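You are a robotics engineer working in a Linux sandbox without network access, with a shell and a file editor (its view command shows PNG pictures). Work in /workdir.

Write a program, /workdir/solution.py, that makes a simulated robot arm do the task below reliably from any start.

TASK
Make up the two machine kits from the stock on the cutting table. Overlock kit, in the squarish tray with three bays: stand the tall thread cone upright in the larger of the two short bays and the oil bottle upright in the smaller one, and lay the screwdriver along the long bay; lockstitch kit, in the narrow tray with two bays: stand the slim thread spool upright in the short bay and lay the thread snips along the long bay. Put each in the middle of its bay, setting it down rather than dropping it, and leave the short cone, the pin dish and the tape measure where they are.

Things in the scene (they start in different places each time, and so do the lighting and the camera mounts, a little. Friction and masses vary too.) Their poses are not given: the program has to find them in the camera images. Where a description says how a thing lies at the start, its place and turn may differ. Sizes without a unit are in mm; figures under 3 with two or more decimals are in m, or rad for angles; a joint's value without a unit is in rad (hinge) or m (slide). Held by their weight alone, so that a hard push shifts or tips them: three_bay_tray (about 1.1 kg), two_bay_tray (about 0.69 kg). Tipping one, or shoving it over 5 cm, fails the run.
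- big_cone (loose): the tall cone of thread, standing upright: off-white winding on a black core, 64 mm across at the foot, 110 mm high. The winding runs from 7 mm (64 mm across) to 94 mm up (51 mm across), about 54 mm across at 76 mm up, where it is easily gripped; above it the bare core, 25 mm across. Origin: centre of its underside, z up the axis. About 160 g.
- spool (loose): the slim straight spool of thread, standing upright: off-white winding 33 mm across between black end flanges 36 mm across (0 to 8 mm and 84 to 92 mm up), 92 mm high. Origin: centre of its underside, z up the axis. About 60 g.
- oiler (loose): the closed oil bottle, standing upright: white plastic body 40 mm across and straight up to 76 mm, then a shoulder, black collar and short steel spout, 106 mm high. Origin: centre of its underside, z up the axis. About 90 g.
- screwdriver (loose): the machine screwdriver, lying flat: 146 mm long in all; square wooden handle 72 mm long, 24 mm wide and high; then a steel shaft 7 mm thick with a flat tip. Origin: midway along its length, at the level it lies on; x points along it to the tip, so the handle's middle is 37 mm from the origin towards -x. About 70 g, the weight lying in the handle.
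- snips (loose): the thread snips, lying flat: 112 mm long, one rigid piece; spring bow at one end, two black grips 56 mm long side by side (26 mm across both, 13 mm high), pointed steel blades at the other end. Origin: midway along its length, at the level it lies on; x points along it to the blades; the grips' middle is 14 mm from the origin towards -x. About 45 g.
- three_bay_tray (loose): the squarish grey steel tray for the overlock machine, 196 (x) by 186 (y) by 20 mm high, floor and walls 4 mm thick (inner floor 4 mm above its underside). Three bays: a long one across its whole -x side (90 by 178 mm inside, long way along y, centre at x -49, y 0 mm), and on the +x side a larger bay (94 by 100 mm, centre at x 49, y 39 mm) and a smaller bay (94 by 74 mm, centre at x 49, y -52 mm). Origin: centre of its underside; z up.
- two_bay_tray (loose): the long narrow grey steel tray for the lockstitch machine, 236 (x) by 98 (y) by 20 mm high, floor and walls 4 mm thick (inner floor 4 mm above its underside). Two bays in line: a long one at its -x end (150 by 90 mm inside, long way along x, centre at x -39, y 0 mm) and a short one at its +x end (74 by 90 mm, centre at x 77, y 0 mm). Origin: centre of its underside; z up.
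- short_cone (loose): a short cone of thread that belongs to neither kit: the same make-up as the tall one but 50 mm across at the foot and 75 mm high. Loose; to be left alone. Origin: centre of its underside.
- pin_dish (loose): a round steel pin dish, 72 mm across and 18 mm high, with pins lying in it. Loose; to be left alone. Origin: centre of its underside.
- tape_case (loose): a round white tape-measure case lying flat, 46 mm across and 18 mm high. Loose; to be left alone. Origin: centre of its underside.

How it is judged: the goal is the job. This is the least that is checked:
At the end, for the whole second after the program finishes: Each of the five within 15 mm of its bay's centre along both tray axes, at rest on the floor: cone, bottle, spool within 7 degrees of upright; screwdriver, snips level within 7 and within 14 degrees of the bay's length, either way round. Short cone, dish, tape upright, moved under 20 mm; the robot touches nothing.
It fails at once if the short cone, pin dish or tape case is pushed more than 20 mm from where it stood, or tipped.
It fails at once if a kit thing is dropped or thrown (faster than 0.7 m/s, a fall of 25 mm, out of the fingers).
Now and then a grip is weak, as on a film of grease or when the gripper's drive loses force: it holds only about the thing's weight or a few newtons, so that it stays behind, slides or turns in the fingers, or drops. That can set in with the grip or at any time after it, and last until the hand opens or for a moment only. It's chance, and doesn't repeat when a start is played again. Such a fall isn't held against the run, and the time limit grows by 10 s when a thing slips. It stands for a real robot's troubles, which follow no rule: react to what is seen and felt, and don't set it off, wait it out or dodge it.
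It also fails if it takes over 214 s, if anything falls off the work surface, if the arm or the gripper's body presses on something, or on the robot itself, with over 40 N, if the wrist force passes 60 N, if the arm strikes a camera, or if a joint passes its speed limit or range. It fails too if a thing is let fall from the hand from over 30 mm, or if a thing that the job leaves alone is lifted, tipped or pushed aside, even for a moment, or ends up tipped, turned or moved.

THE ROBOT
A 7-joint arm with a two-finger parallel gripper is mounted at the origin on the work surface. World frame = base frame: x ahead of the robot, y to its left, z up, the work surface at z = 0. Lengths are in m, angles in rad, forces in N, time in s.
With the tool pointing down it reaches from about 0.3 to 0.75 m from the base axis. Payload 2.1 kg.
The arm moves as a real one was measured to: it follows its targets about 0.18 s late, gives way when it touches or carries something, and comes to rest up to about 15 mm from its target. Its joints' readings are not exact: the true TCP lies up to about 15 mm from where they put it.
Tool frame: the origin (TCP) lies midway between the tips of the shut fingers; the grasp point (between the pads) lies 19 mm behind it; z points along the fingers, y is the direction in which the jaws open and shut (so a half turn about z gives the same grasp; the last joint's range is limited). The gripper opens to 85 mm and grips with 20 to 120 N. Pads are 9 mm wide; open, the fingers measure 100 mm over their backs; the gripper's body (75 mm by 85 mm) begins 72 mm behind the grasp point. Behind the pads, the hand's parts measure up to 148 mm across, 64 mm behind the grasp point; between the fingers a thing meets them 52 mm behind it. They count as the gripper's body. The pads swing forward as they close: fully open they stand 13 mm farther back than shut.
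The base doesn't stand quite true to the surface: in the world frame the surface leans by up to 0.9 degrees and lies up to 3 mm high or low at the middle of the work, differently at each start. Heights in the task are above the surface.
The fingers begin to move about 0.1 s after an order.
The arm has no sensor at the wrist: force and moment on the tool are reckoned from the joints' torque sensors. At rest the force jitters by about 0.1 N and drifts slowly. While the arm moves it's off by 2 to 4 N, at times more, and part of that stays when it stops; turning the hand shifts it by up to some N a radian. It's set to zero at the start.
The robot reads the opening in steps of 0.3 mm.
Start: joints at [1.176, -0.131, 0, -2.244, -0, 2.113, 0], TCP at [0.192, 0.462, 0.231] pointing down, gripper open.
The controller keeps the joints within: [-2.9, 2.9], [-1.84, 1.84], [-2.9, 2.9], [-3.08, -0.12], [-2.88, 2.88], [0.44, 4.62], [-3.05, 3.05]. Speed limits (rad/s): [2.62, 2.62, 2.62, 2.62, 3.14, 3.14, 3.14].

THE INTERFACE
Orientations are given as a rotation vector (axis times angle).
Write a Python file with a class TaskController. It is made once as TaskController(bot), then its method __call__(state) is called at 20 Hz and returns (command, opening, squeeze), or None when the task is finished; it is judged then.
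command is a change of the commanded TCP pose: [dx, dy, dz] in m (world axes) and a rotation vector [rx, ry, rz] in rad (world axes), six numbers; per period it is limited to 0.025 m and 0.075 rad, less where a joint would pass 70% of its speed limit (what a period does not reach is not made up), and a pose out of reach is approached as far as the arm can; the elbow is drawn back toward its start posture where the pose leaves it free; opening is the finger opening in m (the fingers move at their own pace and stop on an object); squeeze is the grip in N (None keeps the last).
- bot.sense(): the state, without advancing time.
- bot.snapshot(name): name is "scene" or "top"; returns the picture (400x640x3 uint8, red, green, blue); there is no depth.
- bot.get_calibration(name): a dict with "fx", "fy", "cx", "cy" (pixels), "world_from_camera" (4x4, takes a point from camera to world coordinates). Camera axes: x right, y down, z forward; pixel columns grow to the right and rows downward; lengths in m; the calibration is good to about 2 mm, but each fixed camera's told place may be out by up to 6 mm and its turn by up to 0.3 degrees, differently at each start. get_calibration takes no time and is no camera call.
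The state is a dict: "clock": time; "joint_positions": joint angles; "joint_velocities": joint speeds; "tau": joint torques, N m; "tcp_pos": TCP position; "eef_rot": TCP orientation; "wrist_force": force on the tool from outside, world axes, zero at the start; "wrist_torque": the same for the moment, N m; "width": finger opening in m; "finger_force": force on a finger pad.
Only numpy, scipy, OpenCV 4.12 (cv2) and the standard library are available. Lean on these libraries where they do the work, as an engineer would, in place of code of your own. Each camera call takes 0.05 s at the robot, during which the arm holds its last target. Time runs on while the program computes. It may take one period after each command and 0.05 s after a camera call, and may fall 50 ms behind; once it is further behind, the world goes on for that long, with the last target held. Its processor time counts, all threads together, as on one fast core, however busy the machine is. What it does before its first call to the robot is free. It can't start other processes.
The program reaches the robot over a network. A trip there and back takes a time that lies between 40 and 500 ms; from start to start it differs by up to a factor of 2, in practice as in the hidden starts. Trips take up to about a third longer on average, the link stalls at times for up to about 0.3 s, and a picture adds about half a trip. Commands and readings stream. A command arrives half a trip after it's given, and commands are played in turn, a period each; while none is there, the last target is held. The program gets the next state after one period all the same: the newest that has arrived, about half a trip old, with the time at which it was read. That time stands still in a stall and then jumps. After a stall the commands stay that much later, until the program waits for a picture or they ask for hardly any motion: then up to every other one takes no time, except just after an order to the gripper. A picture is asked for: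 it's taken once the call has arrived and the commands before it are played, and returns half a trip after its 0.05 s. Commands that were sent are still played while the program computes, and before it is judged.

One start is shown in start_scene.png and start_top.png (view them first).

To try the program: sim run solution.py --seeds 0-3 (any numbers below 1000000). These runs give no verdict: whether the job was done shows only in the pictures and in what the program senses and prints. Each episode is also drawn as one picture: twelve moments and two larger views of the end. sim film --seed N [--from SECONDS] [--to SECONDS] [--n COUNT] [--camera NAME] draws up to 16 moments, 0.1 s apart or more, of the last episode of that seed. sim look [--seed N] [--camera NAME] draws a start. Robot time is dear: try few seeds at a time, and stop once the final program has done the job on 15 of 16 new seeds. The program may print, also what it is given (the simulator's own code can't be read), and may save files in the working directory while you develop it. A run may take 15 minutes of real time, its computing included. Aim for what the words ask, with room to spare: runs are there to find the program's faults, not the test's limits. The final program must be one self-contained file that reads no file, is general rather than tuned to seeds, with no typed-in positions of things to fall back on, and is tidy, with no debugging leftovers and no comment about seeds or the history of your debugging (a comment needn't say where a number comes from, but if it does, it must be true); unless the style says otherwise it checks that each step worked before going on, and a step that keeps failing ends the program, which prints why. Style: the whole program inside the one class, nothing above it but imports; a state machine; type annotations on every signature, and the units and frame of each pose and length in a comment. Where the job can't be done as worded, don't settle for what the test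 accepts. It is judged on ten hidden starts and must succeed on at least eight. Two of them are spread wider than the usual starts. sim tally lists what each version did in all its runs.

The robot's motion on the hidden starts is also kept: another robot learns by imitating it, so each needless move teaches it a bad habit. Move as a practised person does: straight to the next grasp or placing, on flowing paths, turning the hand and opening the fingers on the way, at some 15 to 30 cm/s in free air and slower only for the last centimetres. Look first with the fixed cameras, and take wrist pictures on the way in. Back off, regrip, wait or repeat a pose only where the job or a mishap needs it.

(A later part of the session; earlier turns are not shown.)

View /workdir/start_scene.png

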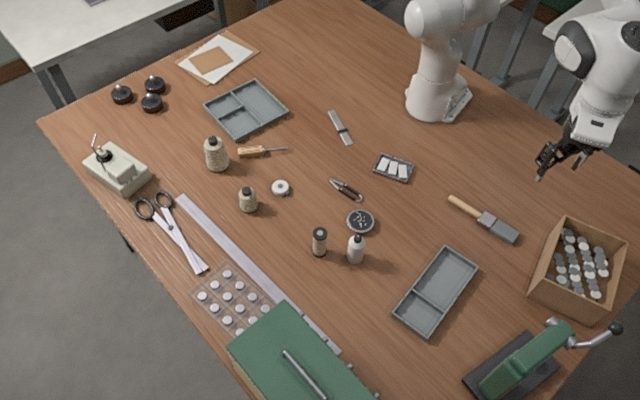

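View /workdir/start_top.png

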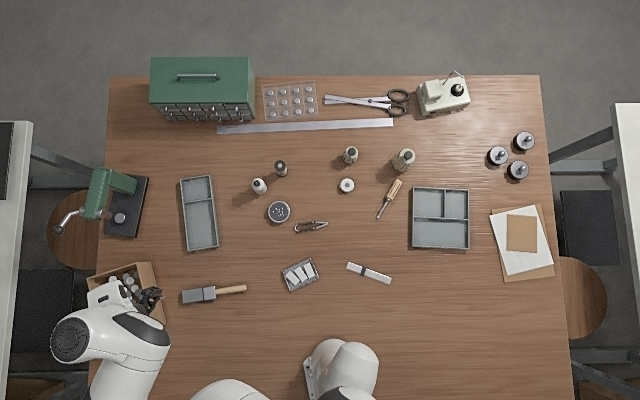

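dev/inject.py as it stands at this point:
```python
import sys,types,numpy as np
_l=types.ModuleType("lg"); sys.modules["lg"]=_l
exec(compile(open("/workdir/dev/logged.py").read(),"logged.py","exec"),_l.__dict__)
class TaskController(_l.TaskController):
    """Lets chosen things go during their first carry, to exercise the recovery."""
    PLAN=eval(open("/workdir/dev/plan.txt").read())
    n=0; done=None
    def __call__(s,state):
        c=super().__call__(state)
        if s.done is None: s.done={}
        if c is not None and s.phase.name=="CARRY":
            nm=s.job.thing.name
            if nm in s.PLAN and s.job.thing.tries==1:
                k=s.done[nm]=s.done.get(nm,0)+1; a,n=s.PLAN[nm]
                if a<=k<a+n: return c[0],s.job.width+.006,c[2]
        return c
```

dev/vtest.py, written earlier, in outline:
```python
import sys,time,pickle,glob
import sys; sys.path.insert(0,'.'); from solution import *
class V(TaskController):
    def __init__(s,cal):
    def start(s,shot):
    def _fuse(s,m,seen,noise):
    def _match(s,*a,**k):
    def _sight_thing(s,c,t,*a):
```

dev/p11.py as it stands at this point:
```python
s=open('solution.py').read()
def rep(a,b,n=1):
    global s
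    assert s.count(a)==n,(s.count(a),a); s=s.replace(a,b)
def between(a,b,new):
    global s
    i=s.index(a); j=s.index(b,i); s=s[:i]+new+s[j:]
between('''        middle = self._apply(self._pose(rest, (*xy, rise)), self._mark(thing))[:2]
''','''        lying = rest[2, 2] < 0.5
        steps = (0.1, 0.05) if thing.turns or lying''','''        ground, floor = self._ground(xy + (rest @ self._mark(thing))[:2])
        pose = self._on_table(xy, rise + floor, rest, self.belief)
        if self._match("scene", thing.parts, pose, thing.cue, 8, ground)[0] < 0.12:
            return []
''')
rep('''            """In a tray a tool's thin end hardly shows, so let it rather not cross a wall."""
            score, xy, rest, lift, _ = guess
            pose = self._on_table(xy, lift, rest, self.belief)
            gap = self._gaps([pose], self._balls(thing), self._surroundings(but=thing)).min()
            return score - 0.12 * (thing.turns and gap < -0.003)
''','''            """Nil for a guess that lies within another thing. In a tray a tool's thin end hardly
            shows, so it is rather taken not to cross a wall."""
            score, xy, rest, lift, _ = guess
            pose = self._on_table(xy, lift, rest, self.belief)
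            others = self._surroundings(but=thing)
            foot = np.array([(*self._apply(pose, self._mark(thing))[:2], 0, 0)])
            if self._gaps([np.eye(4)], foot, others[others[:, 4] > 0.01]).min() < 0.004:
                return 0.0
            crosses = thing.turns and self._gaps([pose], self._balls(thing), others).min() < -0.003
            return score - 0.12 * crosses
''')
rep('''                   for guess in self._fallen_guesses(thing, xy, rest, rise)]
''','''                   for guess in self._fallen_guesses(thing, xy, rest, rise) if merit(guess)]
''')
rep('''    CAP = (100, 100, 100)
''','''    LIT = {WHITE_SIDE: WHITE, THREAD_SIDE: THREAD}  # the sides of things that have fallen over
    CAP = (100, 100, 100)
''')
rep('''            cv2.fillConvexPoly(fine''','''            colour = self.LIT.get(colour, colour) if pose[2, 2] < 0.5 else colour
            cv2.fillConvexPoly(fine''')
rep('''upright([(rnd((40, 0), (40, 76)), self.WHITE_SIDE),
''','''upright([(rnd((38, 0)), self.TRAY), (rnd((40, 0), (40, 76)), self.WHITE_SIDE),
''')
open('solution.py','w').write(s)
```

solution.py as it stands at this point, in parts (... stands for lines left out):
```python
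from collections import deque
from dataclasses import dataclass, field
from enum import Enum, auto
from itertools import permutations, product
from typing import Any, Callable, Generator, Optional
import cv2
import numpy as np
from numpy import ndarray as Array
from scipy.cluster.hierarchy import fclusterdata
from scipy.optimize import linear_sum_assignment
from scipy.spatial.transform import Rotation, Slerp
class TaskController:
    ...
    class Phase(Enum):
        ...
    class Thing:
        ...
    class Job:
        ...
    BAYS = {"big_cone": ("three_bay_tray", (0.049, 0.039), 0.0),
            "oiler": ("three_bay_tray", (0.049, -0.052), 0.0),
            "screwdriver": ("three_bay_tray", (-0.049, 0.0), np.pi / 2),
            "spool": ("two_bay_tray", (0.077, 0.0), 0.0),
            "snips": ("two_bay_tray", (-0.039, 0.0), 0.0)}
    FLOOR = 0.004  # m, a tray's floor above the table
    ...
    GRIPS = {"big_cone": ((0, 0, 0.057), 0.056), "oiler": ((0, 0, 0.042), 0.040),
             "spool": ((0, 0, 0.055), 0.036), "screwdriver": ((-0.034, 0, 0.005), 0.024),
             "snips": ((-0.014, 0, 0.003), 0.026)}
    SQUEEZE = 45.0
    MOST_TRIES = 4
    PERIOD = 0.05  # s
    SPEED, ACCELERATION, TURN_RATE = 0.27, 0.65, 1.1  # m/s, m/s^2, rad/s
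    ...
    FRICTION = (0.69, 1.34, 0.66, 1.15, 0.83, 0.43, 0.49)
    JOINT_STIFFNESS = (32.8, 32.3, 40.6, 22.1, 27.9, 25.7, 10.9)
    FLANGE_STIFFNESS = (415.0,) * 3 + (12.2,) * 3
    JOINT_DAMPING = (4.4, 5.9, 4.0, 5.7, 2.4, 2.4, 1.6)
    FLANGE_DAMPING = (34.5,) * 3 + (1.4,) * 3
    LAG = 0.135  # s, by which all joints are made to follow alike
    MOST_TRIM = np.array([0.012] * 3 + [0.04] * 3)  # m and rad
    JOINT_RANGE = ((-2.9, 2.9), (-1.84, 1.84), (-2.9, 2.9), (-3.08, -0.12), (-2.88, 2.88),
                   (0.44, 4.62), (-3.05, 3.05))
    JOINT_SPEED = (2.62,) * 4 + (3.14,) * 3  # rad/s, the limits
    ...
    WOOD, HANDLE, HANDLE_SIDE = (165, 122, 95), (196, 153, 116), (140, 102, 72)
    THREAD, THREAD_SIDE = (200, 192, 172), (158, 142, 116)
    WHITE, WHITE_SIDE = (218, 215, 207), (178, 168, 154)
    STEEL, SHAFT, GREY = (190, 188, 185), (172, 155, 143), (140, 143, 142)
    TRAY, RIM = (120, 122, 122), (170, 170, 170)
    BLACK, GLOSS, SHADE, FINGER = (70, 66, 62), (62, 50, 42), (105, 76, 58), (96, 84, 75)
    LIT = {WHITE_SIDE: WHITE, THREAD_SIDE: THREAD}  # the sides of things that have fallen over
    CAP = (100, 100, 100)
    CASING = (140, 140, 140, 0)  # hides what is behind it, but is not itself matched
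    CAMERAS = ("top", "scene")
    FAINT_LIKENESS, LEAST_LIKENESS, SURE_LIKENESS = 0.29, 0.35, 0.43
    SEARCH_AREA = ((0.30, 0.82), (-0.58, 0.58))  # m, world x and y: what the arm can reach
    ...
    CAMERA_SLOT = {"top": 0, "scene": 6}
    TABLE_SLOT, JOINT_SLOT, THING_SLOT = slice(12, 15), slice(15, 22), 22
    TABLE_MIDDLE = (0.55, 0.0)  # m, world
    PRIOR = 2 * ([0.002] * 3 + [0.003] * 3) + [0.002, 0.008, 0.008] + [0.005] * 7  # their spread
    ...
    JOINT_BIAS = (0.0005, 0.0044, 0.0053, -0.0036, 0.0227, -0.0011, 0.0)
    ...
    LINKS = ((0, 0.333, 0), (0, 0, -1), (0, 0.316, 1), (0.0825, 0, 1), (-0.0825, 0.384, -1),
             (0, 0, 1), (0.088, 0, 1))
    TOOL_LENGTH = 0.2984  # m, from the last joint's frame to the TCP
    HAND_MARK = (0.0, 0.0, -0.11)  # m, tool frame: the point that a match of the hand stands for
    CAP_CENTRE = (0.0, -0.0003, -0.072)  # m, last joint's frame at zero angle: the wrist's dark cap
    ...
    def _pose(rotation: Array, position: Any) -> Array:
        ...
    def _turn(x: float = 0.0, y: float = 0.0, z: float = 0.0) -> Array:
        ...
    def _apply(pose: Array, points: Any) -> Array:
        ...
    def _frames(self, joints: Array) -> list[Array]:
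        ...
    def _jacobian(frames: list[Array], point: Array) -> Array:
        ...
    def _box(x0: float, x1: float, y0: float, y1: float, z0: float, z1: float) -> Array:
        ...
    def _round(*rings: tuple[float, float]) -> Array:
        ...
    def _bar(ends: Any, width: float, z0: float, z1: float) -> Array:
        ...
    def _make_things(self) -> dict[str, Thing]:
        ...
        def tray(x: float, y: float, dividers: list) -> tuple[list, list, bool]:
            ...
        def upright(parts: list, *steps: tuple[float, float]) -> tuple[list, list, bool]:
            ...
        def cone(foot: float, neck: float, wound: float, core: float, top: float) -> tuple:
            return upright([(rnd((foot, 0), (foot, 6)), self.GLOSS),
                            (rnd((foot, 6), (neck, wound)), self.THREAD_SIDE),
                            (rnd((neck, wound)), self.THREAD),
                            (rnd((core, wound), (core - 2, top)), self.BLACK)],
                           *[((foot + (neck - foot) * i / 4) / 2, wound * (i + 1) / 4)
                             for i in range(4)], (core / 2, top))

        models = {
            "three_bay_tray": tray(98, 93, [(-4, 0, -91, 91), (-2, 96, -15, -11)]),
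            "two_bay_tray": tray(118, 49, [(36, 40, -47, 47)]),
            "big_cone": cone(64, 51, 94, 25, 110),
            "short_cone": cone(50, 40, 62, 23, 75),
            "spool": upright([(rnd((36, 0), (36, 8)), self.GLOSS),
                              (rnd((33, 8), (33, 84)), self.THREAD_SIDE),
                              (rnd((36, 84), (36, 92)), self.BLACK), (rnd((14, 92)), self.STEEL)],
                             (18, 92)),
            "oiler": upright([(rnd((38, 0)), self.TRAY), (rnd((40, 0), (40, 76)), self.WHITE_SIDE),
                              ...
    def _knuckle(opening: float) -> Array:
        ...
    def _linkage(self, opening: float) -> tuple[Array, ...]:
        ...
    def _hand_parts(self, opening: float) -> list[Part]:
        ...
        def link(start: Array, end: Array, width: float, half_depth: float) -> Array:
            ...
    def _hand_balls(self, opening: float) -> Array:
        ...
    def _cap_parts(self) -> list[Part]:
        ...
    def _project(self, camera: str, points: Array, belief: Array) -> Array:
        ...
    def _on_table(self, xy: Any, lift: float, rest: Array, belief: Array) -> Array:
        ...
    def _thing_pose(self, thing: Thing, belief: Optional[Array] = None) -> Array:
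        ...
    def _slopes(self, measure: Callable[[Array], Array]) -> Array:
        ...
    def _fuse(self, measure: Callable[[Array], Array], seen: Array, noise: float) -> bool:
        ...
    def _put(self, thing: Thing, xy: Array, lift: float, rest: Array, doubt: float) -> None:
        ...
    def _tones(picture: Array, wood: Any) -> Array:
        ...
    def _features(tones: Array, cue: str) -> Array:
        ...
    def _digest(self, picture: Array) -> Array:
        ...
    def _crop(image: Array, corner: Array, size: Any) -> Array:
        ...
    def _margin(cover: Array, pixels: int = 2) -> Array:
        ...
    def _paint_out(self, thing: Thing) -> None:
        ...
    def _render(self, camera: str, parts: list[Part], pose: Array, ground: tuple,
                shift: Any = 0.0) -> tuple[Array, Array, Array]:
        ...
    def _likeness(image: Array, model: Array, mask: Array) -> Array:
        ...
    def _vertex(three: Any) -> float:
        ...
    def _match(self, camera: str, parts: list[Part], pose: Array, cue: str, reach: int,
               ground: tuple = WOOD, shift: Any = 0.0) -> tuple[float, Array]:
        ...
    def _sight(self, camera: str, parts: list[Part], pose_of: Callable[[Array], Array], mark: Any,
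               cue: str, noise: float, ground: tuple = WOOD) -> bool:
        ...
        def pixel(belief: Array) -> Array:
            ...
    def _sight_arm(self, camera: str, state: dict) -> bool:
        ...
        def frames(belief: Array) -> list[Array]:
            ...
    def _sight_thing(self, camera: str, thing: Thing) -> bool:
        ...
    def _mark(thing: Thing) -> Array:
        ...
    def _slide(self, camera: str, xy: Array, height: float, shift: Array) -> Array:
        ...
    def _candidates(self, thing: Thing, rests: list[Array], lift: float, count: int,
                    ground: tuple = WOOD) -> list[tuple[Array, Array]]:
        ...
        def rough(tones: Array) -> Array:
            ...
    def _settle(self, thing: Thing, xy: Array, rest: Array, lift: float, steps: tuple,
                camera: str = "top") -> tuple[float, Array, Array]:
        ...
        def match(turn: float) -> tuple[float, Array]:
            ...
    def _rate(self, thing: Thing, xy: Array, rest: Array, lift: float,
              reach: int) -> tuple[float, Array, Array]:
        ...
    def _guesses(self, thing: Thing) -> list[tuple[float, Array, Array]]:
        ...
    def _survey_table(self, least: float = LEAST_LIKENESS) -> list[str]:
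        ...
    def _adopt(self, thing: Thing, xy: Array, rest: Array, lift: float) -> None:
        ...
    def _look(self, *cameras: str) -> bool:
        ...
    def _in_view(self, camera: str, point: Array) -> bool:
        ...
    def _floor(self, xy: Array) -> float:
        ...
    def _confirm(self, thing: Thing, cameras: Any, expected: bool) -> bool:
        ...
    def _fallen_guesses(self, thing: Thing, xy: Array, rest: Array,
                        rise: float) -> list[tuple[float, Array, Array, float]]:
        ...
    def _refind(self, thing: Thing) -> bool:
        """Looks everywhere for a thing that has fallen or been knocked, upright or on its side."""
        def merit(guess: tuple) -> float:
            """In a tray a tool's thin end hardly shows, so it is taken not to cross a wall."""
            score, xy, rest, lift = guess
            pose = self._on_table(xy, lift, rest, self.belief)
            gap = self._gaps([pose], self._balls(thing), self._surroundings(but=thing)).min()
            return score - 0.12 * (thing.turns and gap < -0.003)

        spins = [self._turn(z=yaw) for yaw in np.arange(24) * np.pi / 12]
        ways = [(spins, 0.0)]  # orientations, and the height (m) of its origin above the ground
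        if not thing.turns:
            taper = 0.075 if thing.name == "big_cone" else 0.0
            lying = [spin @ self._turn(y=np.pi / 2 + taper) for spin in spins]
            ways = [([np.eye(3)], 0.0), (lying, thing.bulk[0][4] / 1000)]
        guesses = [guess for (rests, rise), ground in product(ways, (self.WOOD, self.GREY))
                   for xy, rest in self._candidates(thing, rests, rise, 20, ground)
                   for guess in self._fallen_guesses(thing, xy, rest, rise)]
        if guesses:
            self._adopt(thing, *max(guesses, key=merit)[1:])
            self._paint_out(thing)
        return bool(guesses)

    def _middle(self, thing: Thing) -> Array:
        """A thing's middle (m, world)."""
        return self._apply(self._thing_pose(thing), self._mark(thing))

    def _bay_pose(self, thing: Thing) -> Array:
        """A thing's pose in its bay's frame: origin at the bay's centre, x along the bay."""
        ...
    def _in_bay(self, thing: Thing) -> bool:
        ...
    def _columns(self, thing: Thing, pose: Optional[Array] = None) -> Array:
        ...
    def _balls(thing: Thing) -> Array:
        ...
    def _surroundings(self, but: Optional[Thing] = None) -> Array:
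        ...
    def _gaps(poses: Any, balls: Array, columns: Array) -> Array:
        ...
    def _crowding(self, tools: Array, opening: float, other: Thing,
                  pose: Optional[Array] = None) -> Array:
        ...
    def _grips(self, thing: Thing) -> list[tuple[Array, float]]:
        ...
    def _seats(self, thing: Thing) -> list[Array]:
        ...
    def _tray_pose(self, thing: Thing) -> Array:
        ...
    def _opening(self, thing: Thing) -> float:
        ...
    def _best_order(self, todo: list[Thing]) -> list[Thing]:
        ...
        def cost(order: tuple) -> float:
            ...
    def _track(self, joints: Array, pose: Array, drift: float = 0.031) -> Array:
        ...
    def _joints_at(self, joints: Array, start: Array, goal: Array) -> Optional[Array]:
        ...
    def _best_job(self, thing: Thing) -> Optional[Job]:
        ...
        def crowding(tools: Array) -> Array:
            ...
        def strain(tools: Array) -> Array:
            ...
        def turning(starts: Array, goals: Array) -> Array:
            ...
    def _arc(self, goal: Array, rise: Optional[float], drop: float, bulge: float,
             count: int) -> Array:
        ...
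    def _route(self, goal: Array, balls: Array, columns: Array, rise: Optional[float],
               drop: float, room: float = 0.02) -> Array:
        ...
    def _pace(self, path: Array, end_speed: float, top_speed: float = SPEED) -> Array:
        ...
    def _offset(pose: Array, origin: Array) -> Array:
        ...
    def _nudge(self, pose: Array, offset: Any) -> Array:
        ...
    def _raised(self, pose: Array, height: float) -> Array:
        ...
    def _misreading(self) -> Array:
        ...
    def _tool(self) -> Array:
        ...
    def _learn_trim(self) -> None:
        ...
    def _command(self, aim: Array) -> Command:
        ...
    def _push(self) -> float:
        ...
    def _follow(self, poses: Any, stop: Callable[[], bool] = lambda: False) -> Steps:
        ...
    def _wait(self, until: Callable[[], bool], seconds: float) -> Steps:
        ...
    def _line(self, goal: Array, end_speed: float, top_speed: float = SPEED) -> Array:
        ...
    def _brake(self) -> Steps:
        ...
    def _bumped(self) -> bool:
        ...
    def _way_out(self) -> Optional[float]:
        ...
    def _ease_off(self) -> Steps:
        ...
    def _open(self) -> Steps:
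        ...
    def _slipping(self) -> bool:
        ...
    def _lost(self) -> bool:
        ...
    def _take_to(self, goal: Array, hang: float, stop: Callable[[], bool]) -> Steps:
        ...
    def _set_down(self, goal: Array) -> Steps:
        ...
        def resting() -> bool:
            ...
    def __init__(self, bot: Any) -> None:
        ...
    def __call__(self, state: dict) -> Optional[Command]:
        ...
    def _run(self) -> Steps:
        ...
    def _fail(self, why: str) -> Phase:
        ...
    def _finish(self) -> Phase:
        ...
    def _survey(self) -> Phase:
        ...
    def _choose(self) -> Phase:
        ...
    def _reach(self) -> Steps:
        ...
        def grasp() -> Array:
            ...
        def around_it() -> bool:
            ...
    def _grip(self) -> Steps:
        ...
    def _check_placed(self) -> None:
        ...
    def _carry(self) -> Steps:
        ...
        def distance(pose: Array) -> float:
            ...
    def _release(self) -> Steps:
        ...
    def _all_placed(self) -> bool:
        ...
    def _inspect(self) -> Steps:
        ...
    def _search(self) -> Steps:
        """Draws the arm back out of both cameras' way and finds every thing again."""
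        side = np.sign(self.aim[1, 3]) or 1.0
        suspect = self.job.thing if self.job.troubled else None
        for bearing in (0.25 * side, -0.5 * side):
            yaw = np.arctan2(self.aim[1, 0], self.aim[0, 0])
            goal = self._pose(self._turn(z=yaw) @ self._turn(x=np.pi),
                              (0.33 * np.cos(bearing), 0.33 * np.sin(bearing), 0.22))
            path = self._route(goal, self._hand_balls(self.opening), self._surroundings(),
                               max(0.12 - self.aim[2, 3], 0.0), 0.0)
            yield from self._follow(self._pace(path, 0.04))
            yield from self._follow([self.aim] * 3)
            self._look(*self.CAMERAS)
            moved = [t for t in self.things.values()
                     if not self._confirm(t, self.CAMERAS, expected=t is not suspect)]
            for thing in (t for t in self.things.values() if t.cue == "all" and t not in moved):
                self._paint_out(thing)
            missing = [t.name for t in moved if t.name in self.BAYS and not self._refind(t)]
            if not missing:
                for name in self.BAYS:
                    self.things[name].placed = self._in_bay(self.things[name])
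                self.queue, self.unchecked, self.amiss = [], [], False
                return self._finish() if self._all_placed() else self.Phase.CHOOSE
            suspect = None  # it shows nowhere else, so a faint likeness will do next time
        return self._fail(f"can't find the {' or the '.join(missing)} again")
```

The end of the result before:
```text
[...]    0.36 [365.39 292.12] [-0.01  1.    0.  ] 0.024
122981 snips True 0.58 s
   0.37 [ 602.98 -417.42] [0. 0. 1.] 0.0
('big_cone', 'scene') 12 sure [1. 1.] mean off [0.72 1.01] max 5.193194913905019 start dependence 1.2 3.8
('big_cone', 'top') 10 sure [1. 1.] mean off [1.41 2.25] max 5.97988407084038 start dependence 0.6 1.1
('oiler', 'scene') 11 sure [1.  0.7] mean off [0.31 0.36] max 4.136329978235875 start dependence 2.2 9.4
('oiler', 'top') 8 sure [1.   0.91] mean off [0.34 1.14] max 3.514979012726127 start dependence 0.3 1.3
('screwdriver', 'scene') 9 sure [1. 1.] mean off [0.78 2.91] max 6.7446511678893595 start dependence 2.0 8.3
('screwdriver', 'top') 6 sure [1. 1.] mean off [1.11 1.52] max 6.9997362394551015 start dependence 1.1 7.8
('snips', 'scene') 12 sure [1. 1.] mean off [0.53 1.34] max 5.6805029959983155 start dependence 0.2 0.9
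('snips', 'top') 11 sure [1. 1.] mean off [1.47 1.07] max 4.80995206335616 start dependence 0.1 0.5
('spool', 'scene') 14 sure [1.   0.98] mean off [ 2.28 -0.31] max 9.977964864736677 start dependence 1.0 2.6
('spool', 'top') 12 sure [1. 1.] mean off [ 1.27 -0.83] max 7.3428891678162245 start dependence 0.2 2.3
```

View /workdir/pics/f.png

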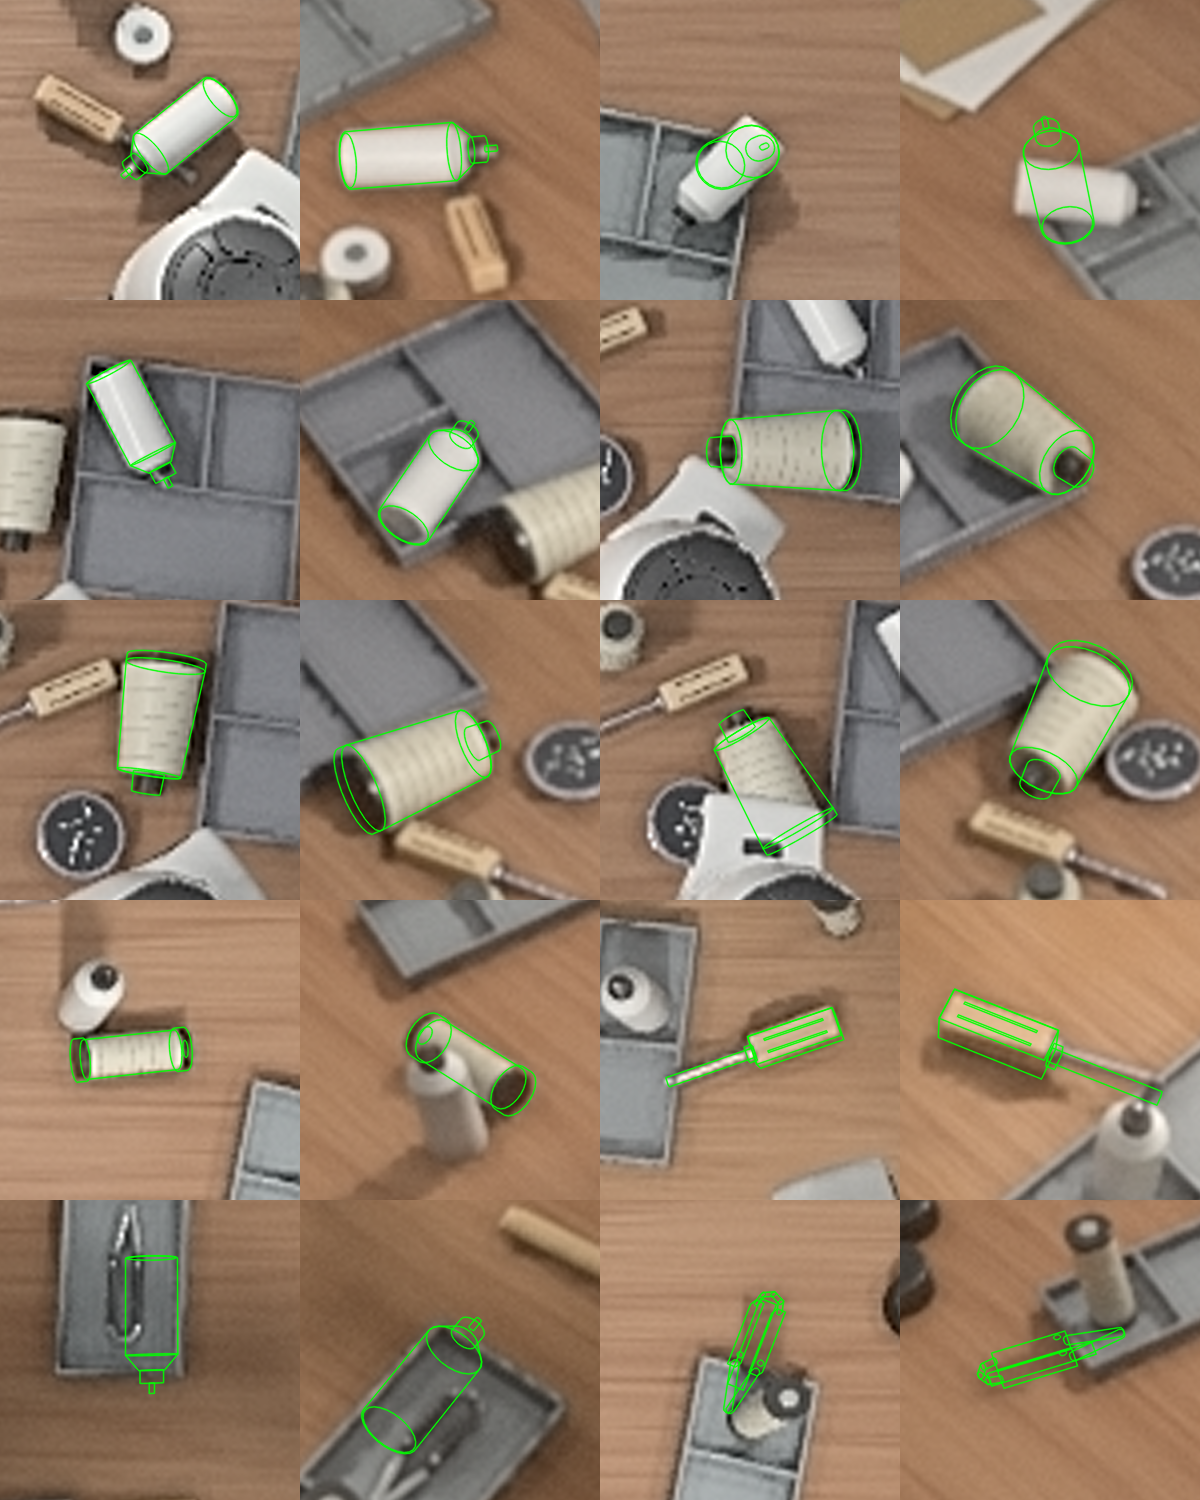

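```bash
cd /workdir && export OPENBLAS_NUM_THREADS=1 && cat > dev/p15.py <<'E'
s=open('solution.py').read()
def rep(a,b,n=1):
    global s
    assert s.count(a)==n,(s.count(a),a); s=s.replace(a,b)
def between(a,b,new):
    global s
    i=s.index(a); j=s.index(b,i); s=s[:i]+new+s[j:]
between('''        if guesses:
            self._adopt(thing, *max''','    def _middle(','''        if not guesses:
            return False
        _, xy, rest, _ = max(guesses, key=merit)
        pivot = np.array(self.GRIPS[thing.name][0])  # try every way round about the best place
        guesses += [guess for rests, rise in ways for turned in rests for guess in
                    self._fallen_guesses(thing, xy + ((rest - turned) @ pivot)[:2], turned, rise)]
        best = max(guesses, key=merit)
        if best[0] < self.SURE_LIKENESS:
            return False
        self._adopt(thing, *best[1:])
        self._paint_out(thing)
        return True

''')
rep("rests, rise, 20, ground)","rests, rise, 14, ground)")
open('solution.py','w').write(s)
E
python3 dev/p15.py; awk 'length>100{print FILENAME":"NR": "length": "$0}' solution.py; python3 dev/t32.py
```

View /workdir/pics/f.png

```text
761176 oiler True 2.16 s
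   0.61 [ 501.29 -148.43] [-0.64  0.74  0.2 ] 0.02
   0.57 [449.07 -87.12] [ 0.65 -0.76  0.  ] 0.02
761176 oiler True 2.04 s
   0.80 [ 493.5  -397.12] [-0.7   0.69 -0.2 ] 0.0398935464636049
   0.71 [ 436.59 -340.  ] [ 0.69 -0.7   0.2 ] 0.02
950039 oiler True 2.05 s
   0.65 [ 608.22 -258.78] [-0.92 -0.38  0.  ] 0.024
   0.56 [ 528.56 -289.65] [0.94 0.35 0.  ] 0.024
950039 big_cone True 2.62 s
   0.70 [ 449.21 -305.14] [0.03 0.99 0.12] 0.036000000000000004
   0.56 [ 441.41 -207.5 ] [ 0.12 -0.98  0.12] 0.036000000000000004
950039 big_cone True 2.92 s
   0.77 [ 570.53 -187.17] [-0.99  0.12 -0.07] 0.032
   0.70 [ 467.56 -170.24] [ 0.97 -0.22 -0.07] 0.032
950039 big_cone True 2.33 s
   0.60 [ 417.24 -175.47] [ 0.96  0.28 -0.07] 0.032
   0.54 [ 513.07 -148.42] [-0.96 -0.26  0.12] 0.032
122981 spool True 2.33 s
   0.73 [ 612.21 -226.12] [ 0.12 -0.99  0.  ] 0.018
   0.68 [ 623.46 -317.63] [-0.12  0.99  0.  ] 0.018
962983 screwdriver True 0.76 s
   0.56 [522.61 210.55] [0. 0. 1.] 0.0
   0.40 [548.03 140.19] [0. 0. 1.] 0.0
203444 oiler False 0.60 s
122981 snips False 1.03 s
```

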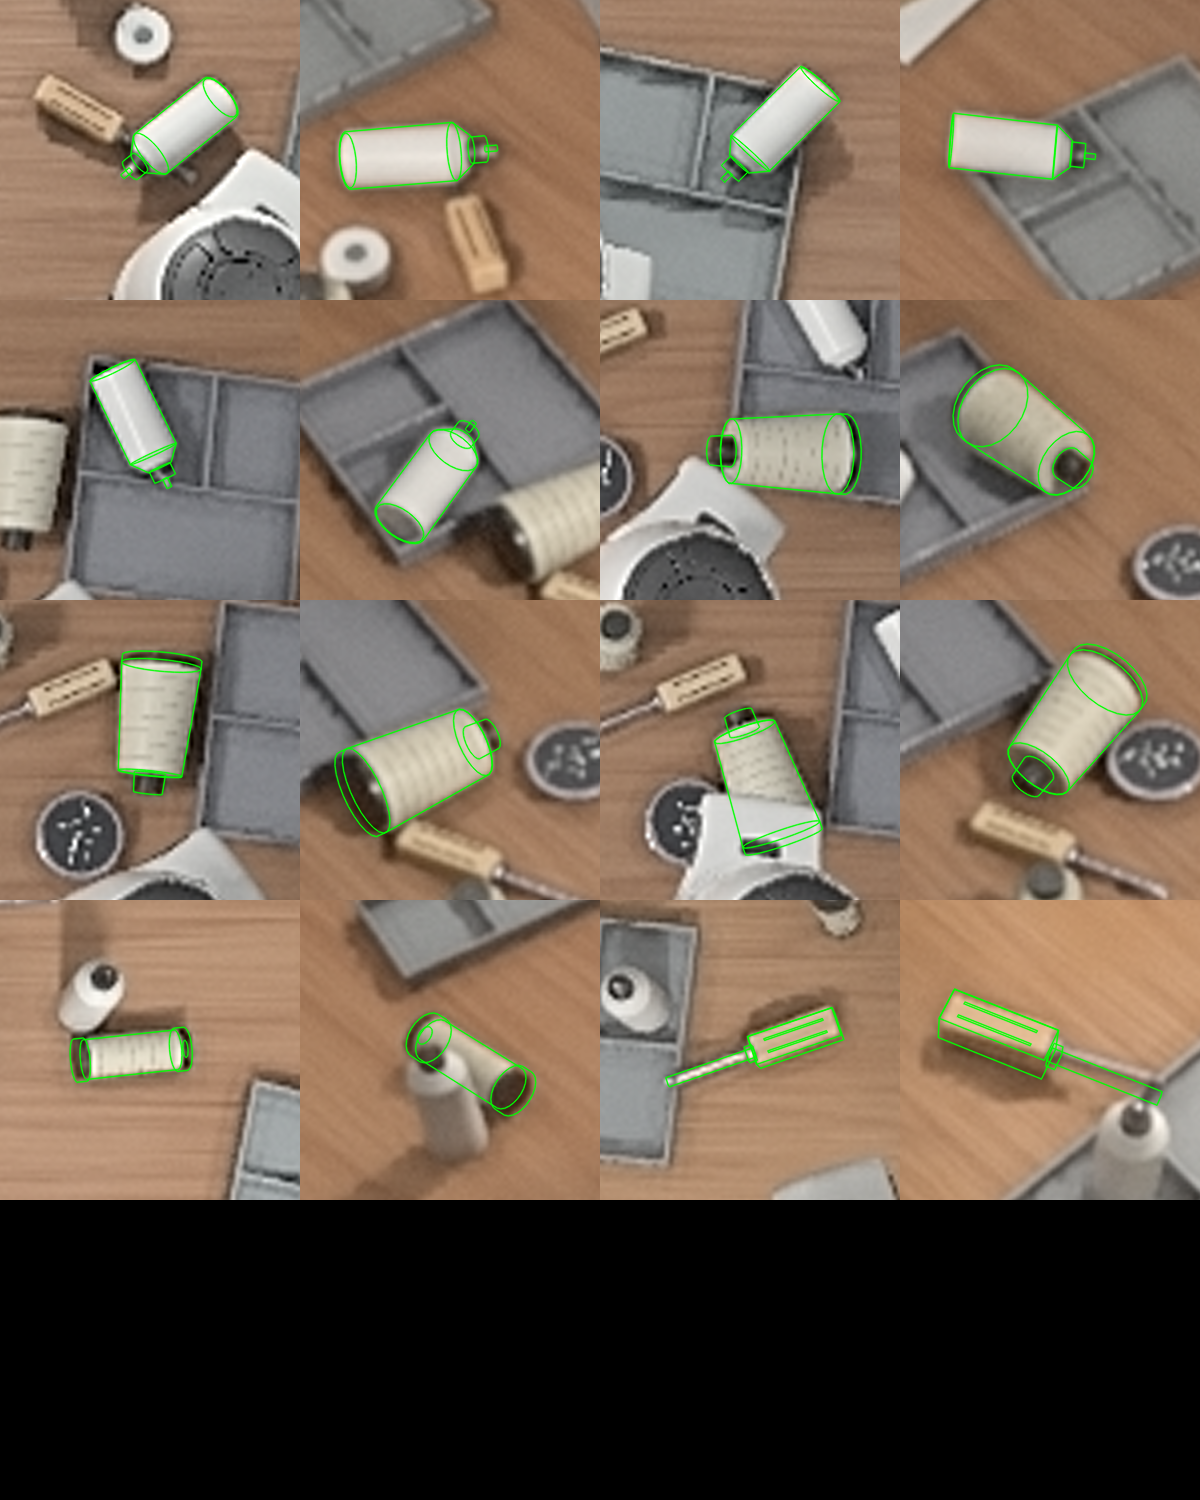

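```bash
cd /workdir && export OPENBLAS_NUM_THREADS=1 && cat > dev/p16.py <<'E'
s=open('solution.py').read()
def rep(a,b,n=1):
    global s
    assert s.count(a)==n,(s.count(a),a); s=s.replace(a,b)
rep('''        if not guesses:
            return False
''','''        tray = self.things[self.BAYS[thing.name][0]]
        for seat in self._seats(thing)[:2]:
            xy = (self._thing_pose(tray) @ seat)[:2, 3]
            guesses += self._fallen_guesses(thing, xy, tray.rest @ seat[:3, :3], 0.0)
        if not guesses:
            return False
''')
open('solution.py','w').write(s)
E
python3 dev/p16.py; python3 dev/t32.py | tail -4; python3 dev/vtest.py | head -24 | awk '{print $1,$2}' | tr '\n' ' '; python3 dev/offline.py 3 | tail -1 | cut -c1-80; sim run solution.py --seeds 305 | grep -v drawn; echo '{"oiler":(34,6),"big_cone":(24,9)}' > dev/plan.txt; sim run dev/inject.py --seeds 7 | grep -v "look True\|True 0"
```

```text
   0.40 [548.03 140.19] [0. 0. 1.] 0.0
203444 oiler True 1.99 s
   0.63 [ 497.53 -420.14] [0. 0. 1.] 0.004
122981 snips False 1.03 s
000 [] 001 [] 002 [] 003 [] 004 [] 005 [] 006 [] 007 [] 008 [] 009 [] 010 [] 011 [] 012 [] 013 [] 014 [] 015 [] 016 [] 017 [] 018 [] 019 [] 020 [] 021 [] 022 [] 023 [] 3 DONE 40.7s cpu 0.04 qd 1.71 (0.005, 'screwdriver', 'REACH') oil 6.0s [-0.7 -1.
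seed 305: ran (51.0 s, 1.56 s of it while the program computed)
  peaks (forces smoothed over 0.04 s; joint_speed as a share of its limit): {'wrist_N': 9.61, 'joint_speed': 0.43}
  printed:
    The snips slipped.
    Both kits are made up. Off centre: big_cone 2 mm, oiler 1 mm, screwdriver 6 mm, spool 5 mm, snips 3 mm
1 run
seed 7: ran (105.17 s, 16.15 s of it while the program computed)
  peaks (forces smoothed over 0.04 s; joint_speed as a share of its limit): {'wrist_N': 13.41, 'joint_speed': 0.5}
  printed:
    6.9 CARRY spool err [-1.1  0.6  1. ] w 34.3 ff 45 push 0.3 cpu 0.04
    9.1 RELEASE spool err [-1.7  0.9 -5.6] w 34.3 ff 45 push 2.3 cpu 0.00
    13.6 CARRY snips err [-0.3 -2.2  0.6] w 23.2 ff 46 push -0.2 cpu 0.05
    16.4 RELEASE snips err [-1.4  0.7 -5.5] w 23.2 ff 46 push 3.5 cpu 0.00
    20.5 CARRY oiler err [-1.   1.2  0.8] w 38.4 ff 46 push -0.7 cpu 0.07
    The oiler slipped.
    Lost the oiler.
    23.1 RELEASE oiler err [ 1.6  2.7 47.5] w 0.0 ff 0 push 0.1 cpu 0.00
    23.8 INSPECT oiler err [-0.9 -2.4 -4.7] w 49.8 ff 0 push -2.5 cpu 0.00
          confirm['top', 'scene'] oiler False 0.11 [ 93.9 441.6] up 1.0 [631.4  66.7]
    24.7 SEARCH oiler err [ 1.4 -1.1 -4.1] w 69.9 ff 0 push -2.5 cpu 0.05
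          confirm('top', 'scene') oiler False 0.11 [ 93.7 441.7] up 1.0 [631.5  66.7]
          confirm('top', 'scene') screwdriver False 0.34 [ 70.4 222.2] yaw -99.6 [480.2 -74.2]
    33.8 CARRY big_cone err [-1.3 -1.1  1.7] w 51.9 ff 49 push -2.9 cpu 0.04
    The big_cone slipped.
    Lost the big_cone.
    36.1 RELEASE big_cone err [-2.9 -3.2 13.5] w 0.0 ff 0 push -0.6 cpu 0.00
    36.9 INSPECT big_cone err [ 1.  -1.8  0.8] w 57.1 ff 0 push 2.3 cpu 0.00
          confirm['scene'] big_cone False 0.04 [0.1 0.5] up 1.0 [ 471.9 -259.3]
    38.2 SEARCH big_cone err [-0.2 -0.2 -2.1] w 85.1 ff 0 push -1.8 cpu 0.04
          confirm('top', 'scene') big_cone False 0.06 [0.1 0.5] up 1.0 [ 471.9 -259.3]
          confirm('top', 'scene') screwdriver False 0.42 [ 58.7 232.2] yaw -117.4 [470.2 -62.7]
          refind screwdriver False 0.15 [ 58.8 232.1] yaw -117.4 [470.2 -62.7]
          confirm('top', 'scene') screwdriver False 0.43 [ 58.8 232.1] yaw -117.4 [470.1 -62.6]
    51.5 CARRY screwdriver err [-1.3 -0.8  1.1] w 21.8 ff 46 push 0.4 cpu 0.04
    54.2 RELEASE screwdriver err [-2.8 -1.4 -3.5] w 21.8 ff 46 push 4.4 cpu 0.00
          look False [ 1.4 -0. ] [-10.9 -10.1]! step [ 0.3 -0.4  1.1]
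    57.9 CARRY big_cone err [0.1 0.9 0.1] w 51.6 ff 49 push -0.1 cpu 0.07
    60.8 RELEASE big_cone err [ 4.2 -5.5 -6.1] w 50.2 ff 54 push 5.4 cpu 0.00
    Bad grip on the oiler: 0 mm, 0 N.
    67.7 INSPECT oiler err [-0.5  0.2  2.1] w 49.8 ff 0 push -0.1 cpu 0.00
          confirm['scene'] oiler False 0.29 [ -5.4 199.2] up 0.0 [ 486.8 -152.3]
    69.5 SEARCH oiler err [2.3 1.2 1.8] w 56.1 ff 0 push -0.3 cpu 0.07
          confirm('top', 'scene') oiler False 0.31 [ -5.1 199.3] up 0.0 [ 486.8 -152.3]
          look False [-1.  -0.4] [-0.   0.3] step [-0. -0.  0.]
    77.9 CARRY oiler err [-1.1  0.2 -0.4] w 37.7 ff 46 push 0.3 cpu 0.05
    81.8 RELEASE oiler err [-8.5  3.6 -2.9] w 37.7 ff 46 push 11.5 cpu 0.00
          look False  step [0. 0. 0.]
    82.3 INSPECT oiler err [ 2.9 -1.2 -1.9] w 52.2 ff 0 push 6.2 cpu 0.01
          confirm['scene'] oiler False 0.18 [0.  0.1] up 1.0 [ 454.1 -348.8]
    84.1 SEARCH oiler err [ 1.7 -0.2  1.2] w 56.1 ff 0 push 0.9 cpu 0.05
          confirm('top', 'scene') oiler False 0.19 [ 0.2 -0. ] up 1.0 [ 454.1 -348.8]
          refind oiler False 0.20 [ 0.2 -0. ] up 1.0 [ 454.1 -348.8]
          confirm('top', 'scene') oiler False 0.19 [0.2 0. ] up 1.0 [ 454.1 -348.8]
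    97.0 CARRY oiler err [-1.2  1.5 -0.2] w 37.4 ff 47 push -1.3 cpu 0.04
    101.2 RELEASE oiler err [ 1.4 -3.  -4.5] w 37.4 ff 47 push 2.6 cpu 0.00
    101.7 INSPECT oiler err [-1.1  1.5 -2.7] w 51.9 ff 0 push 2.8 cpu 0.03
    Both kits are made up. Off centre: big_cone 4 mm, oiler 3 mm, screwdriver 5 mm, spool 3 mm, snips 5 mm
    103.6 DONE oiler err [ 1.9 -1.   1.4] w 56.1 ff 0 push -0.4 cpu 0.12
    id 761176 joints [-0.8  0.1  5.9 -5.6 22.7 -2.8 -0. ]
seed 7 drawn, picture: /workdir/pics/film_66_7.png
1 run
```

```bash
cd /workdir && export OPENBLAS_NUM_THREADS=1 && cat > dev/t37.py <<'E'
import sys; sys.path.insert(0,'dev')
from vtest import *
ims=[]; C=[]
for k,T,pre in(('761176',28,['spool','snips']),('761176',72,['spool','snips','screwdriver','big_cone']),('761176',91,['spool','snips','screwdriver','big_cone']),('950039',35,['big_cone','spool'])):
    d=pickle.load(open(f'data/r_{k}.pkl','rb')); v=V(d['cal']); v.start(d['shots'][0])
    s=min((s for s in d['shots'] if 'top' in s),key=lambda s:abs(s['top_s']['clock']-T)); v.pictures={c:v._digest(s[c]) for c in v.CAMERAS}
    for m in pre:
        t=v.things[m]
        if k=='950039': v._refind(t)
        else: P=v._tray_pose(t)@v._seats(t)[0]; v._put(t,P[:2,3],.004,P[:3,:3],.003)
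    for o in v.things.values():
        if o.cue=='all' and o.name!='oiler': v._paint_out(o)
    fg=v._fallen_guesses; L=[]; v._fallen_guesses=lambda *a:(lambda r:(L.extend(r),r)[1])(fg(*a)); pics={c:p.copy() for c,p in v.pictures.items()}
    t=v.things['oiler']; r=v._refind(t); L.sort(key=lambda g:-g[0]); del v._fallen_guesses; v.pictures=pics
    two=L[:1]+[g for g in L if g[2][:,2]@L[0][2][:,2]<-.5][:1]; row=[]
    for g in two: print(k,s['top_s']['clock'],'%.2f'%g[0],g[1]*1000,g[2][:,2],g[3])
    C.append((v,two)); P=v._on_table(two[0][1],two[0][3],two[0][2],v.belief)
    for c in v.CAMERAS:
        u=v._project(c,v._apply(P,[0,0,.05]),v.belief)
        row.append(v._crop(cv2.resize(s[c][...,::-1],None,fx=6,fy=6,interpolation=cv2.INTER_CUBIC),np.round(u*6-170),(340,340)))
        row.append(v._crop(draw(v,s[c],c,[(t.parts,P)],6),np.round(u*6-170),(340,340)))
    ims.append(np.hstack(row))
cv2.imwrite('pics/f.png',np.vstack(ims))
pickle.dump([(v.lenses,v.belief,v.pictures,v.backdrops,two) for v,two in C],open('data/oil.pk','wb'))
E
python3 dev/t37.py
```

View /workdir/pics/f.png

```text
761176 26.8167 0.63 [ 516.89 -143.33] [-0.68  0.74  0.  ] 0.02
761176 26.8167 0.57 [463.94 -76.79] [ 0.59 -0.8   0.  ] 0.02
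761176 71.725 0.74 [ 396.73 -169.92] [0.97 0.23 0.  ] 0.02
761176 71.725 0.73 [ 478.69 -148.72] [-0.96 -0.28  0.  ] 0.02
761176 89.85 0.53 [ 406.98 -302.1 ] [ 0.69 -0.69 -0.2 ] 0.0398935464636049
761176 89.85 0.45 [ 463.78 -360.91] [-0.7   0.71  0.  ] 0.024
950039 34.9833 0.65 [ 608.22 -258.78] [-0.92 -0.38  0.  ] 0.024
950039 34.9833 0.56 [ 528.56 -289.65] [0.94 0.35 0.  ] 0.024
```

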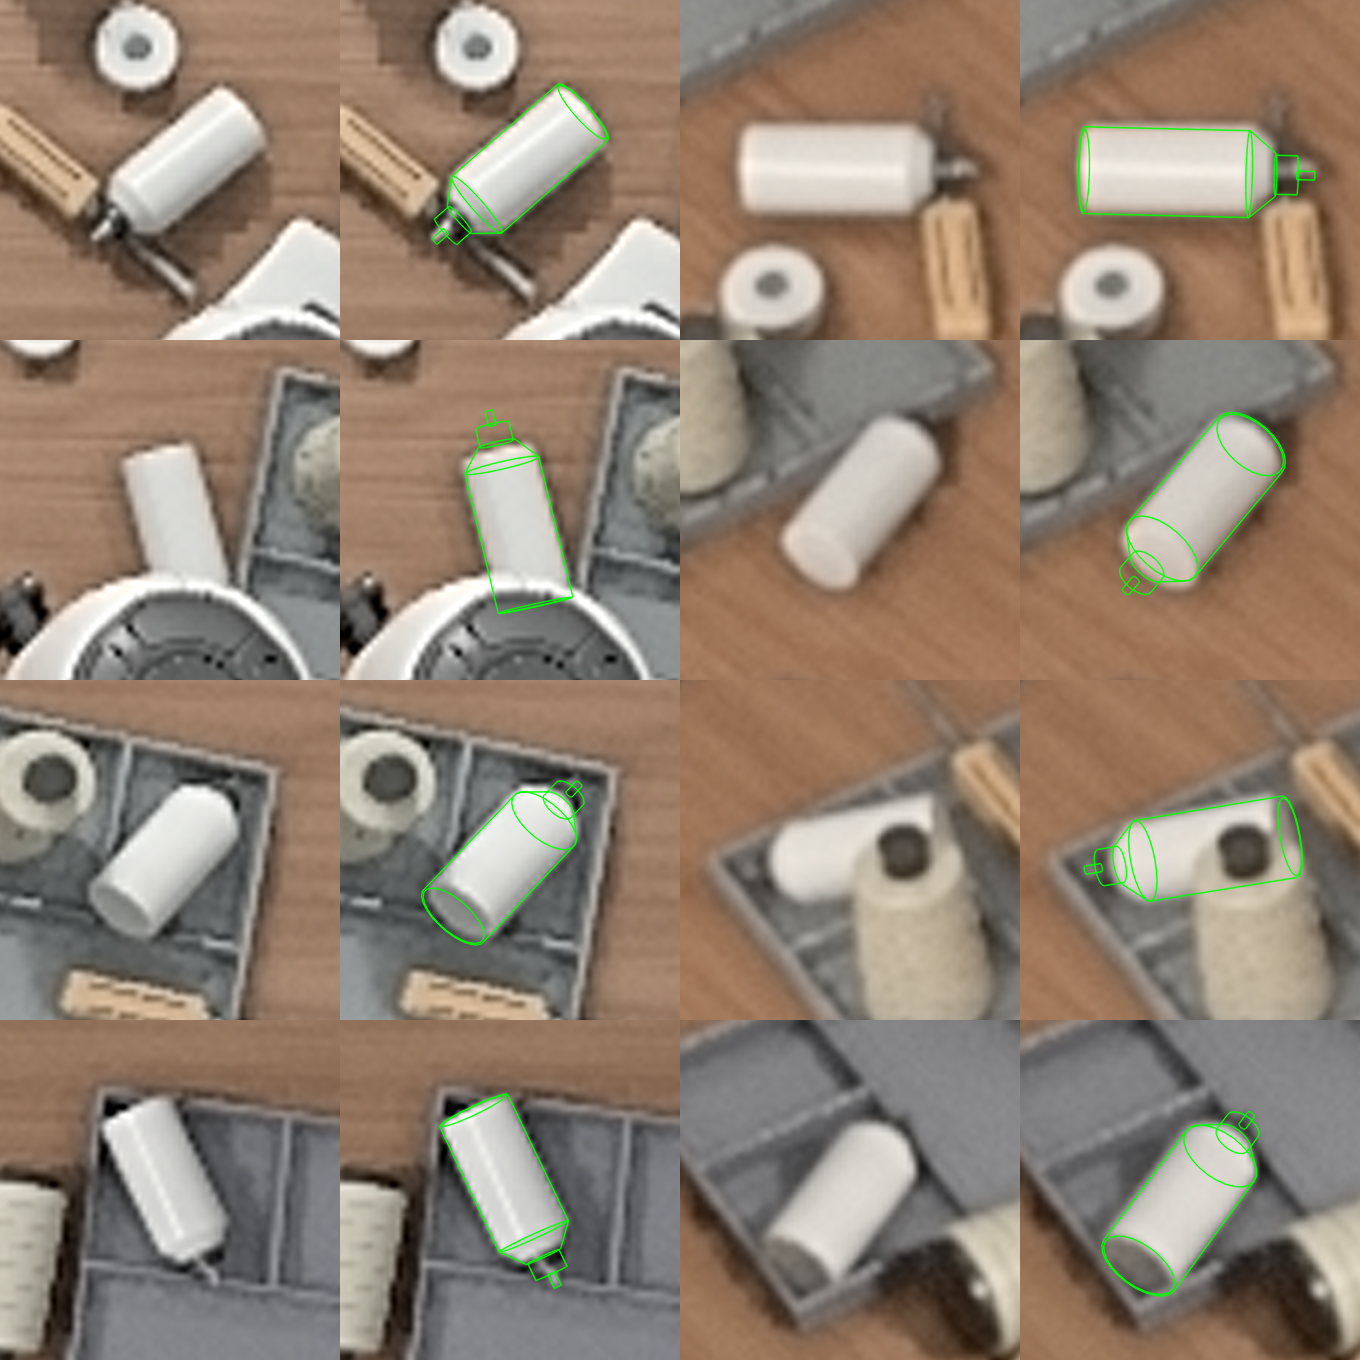

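```bash
cd /workdir && export OPENBLAS_NUM_THREADS=1 && cat > dev/p17.py <<'E'
s=open('solution.py').read()
def rep(a,b,n=1):
    global s
    assert s.count(a)==n,(s.count(a),a); s=s.replace(a,b)
rep('''        best = max(guesses, key=merit)
        if best[0] < self.SURE_LIKENESS:
            return False
        self._adopt(thing, *best[1:])
''','''        score, xy, rest, lift = max(guesses, key=merit)
        middle = self._apply(self._pose(rest, (*xy, lift)), pivot)
        if score < self.SURE_LIKENESS or not self._in_view("top", middle):
            return False  # half hidden, its two ends could be mixed up
        self._adopt(thing, xy, rest, lift)
''')
rep("for bearing in (0.25 * side, -0.5 * side):","for bearing in (-0.3 * side, 0.5 * side):  # rad, from the world's x axis")
rep('''upright([(rnd((38, 0)), self.TRAY), (rnd((40, 0), (40, 76)), self.WHITE_SIDE),''','''upright([(rnd((40, 0), (40, 76)), self.WHITE_SIDE),''')
open('solution.py','w').write(s)
E
python3 dev/p17.py; sed -i 's/v.pictures={c:v._digest(s\[c\]) for c in v.CAMERAS}$/v.pictures={c:v._digest(s[c]) for c in v.CAMERAS}; v.state=s["top_s"]/' dev/t37.py; python3 dev/t37.py; cat > dev/t38.py <<'E'
import sys; sys.path.insert(0,'dev')
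from vtest import *
d=pickle.load(open('data/s_000.pkl','rb')); v=V({n:d[n+'_cal'] for n in('top','scene')}); v.home=d['state']['joint_positions']; print(v.lenses['top']['world_from_camera'][:3,3])
S=v._frames(v.home)[7]; M=[]
for b in(-.3,.5):
    q=v._joints_at(v.home,S,v._pose(v._turn(z=.3)@v._turn(x=np.pi),(.33*np.cos(b),.33*np.sin(b),.22))); v.state={'joint_positions':q}
    M.append([[v._in_view('top',np.array([x,y,.02])) for y in np.arange(.55,-.56,-.025)] for x in np.arange(.6,.29,-.03)])
for a,b in zip(*M): print(''.join('#21.'[2*i+j] for i,j in zip(a,b)))
E
python3 dev/t38.py
```

```text
761176 26.8167 0.63 [ 517.29 -143.05] [-0.68  0.73  0.  ] 0.02
761176 26.8167 0.58 [465.24 -78.26] [ 0.57 -0.8  -0.2 ] 0.0358935464636049
761176 71.725 0.76 [ 478.53 -149.33] [-0.96 -0.27  0.  ] 0.02
761176 71.725 0.73 [ 396.85 -171.  ] [0.97 0.26 0.  ] 0.02
761176 89.85 0.55 [ 407.26 -303.03] [ 0.7  -0.68 -0.2 ] 0.0398935464636049
761176 89.85 0.46 [ 464.45 -360.03] [-0.72  0.7   0.  ] 0.024
950039 34.9833 0.61 [ 607.99 -258.36] [-0.92 -0.39  0.  ] 0.024
950039 34.9833 0.57 [ 532.79 -292.01] [0.86 0.47 0.2 ] 0.024
[0.32 0.02 1.26]
.............................................
.............................................
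.............................................
.............................................
............................222..............
..........................22222222...........
.........1111111........22222222222..........
........111111111.......222222222222.........
.......111111111111....2222222222222.........
......11111111111111...22222222222222........
......11111111111111...22222222222222........
```

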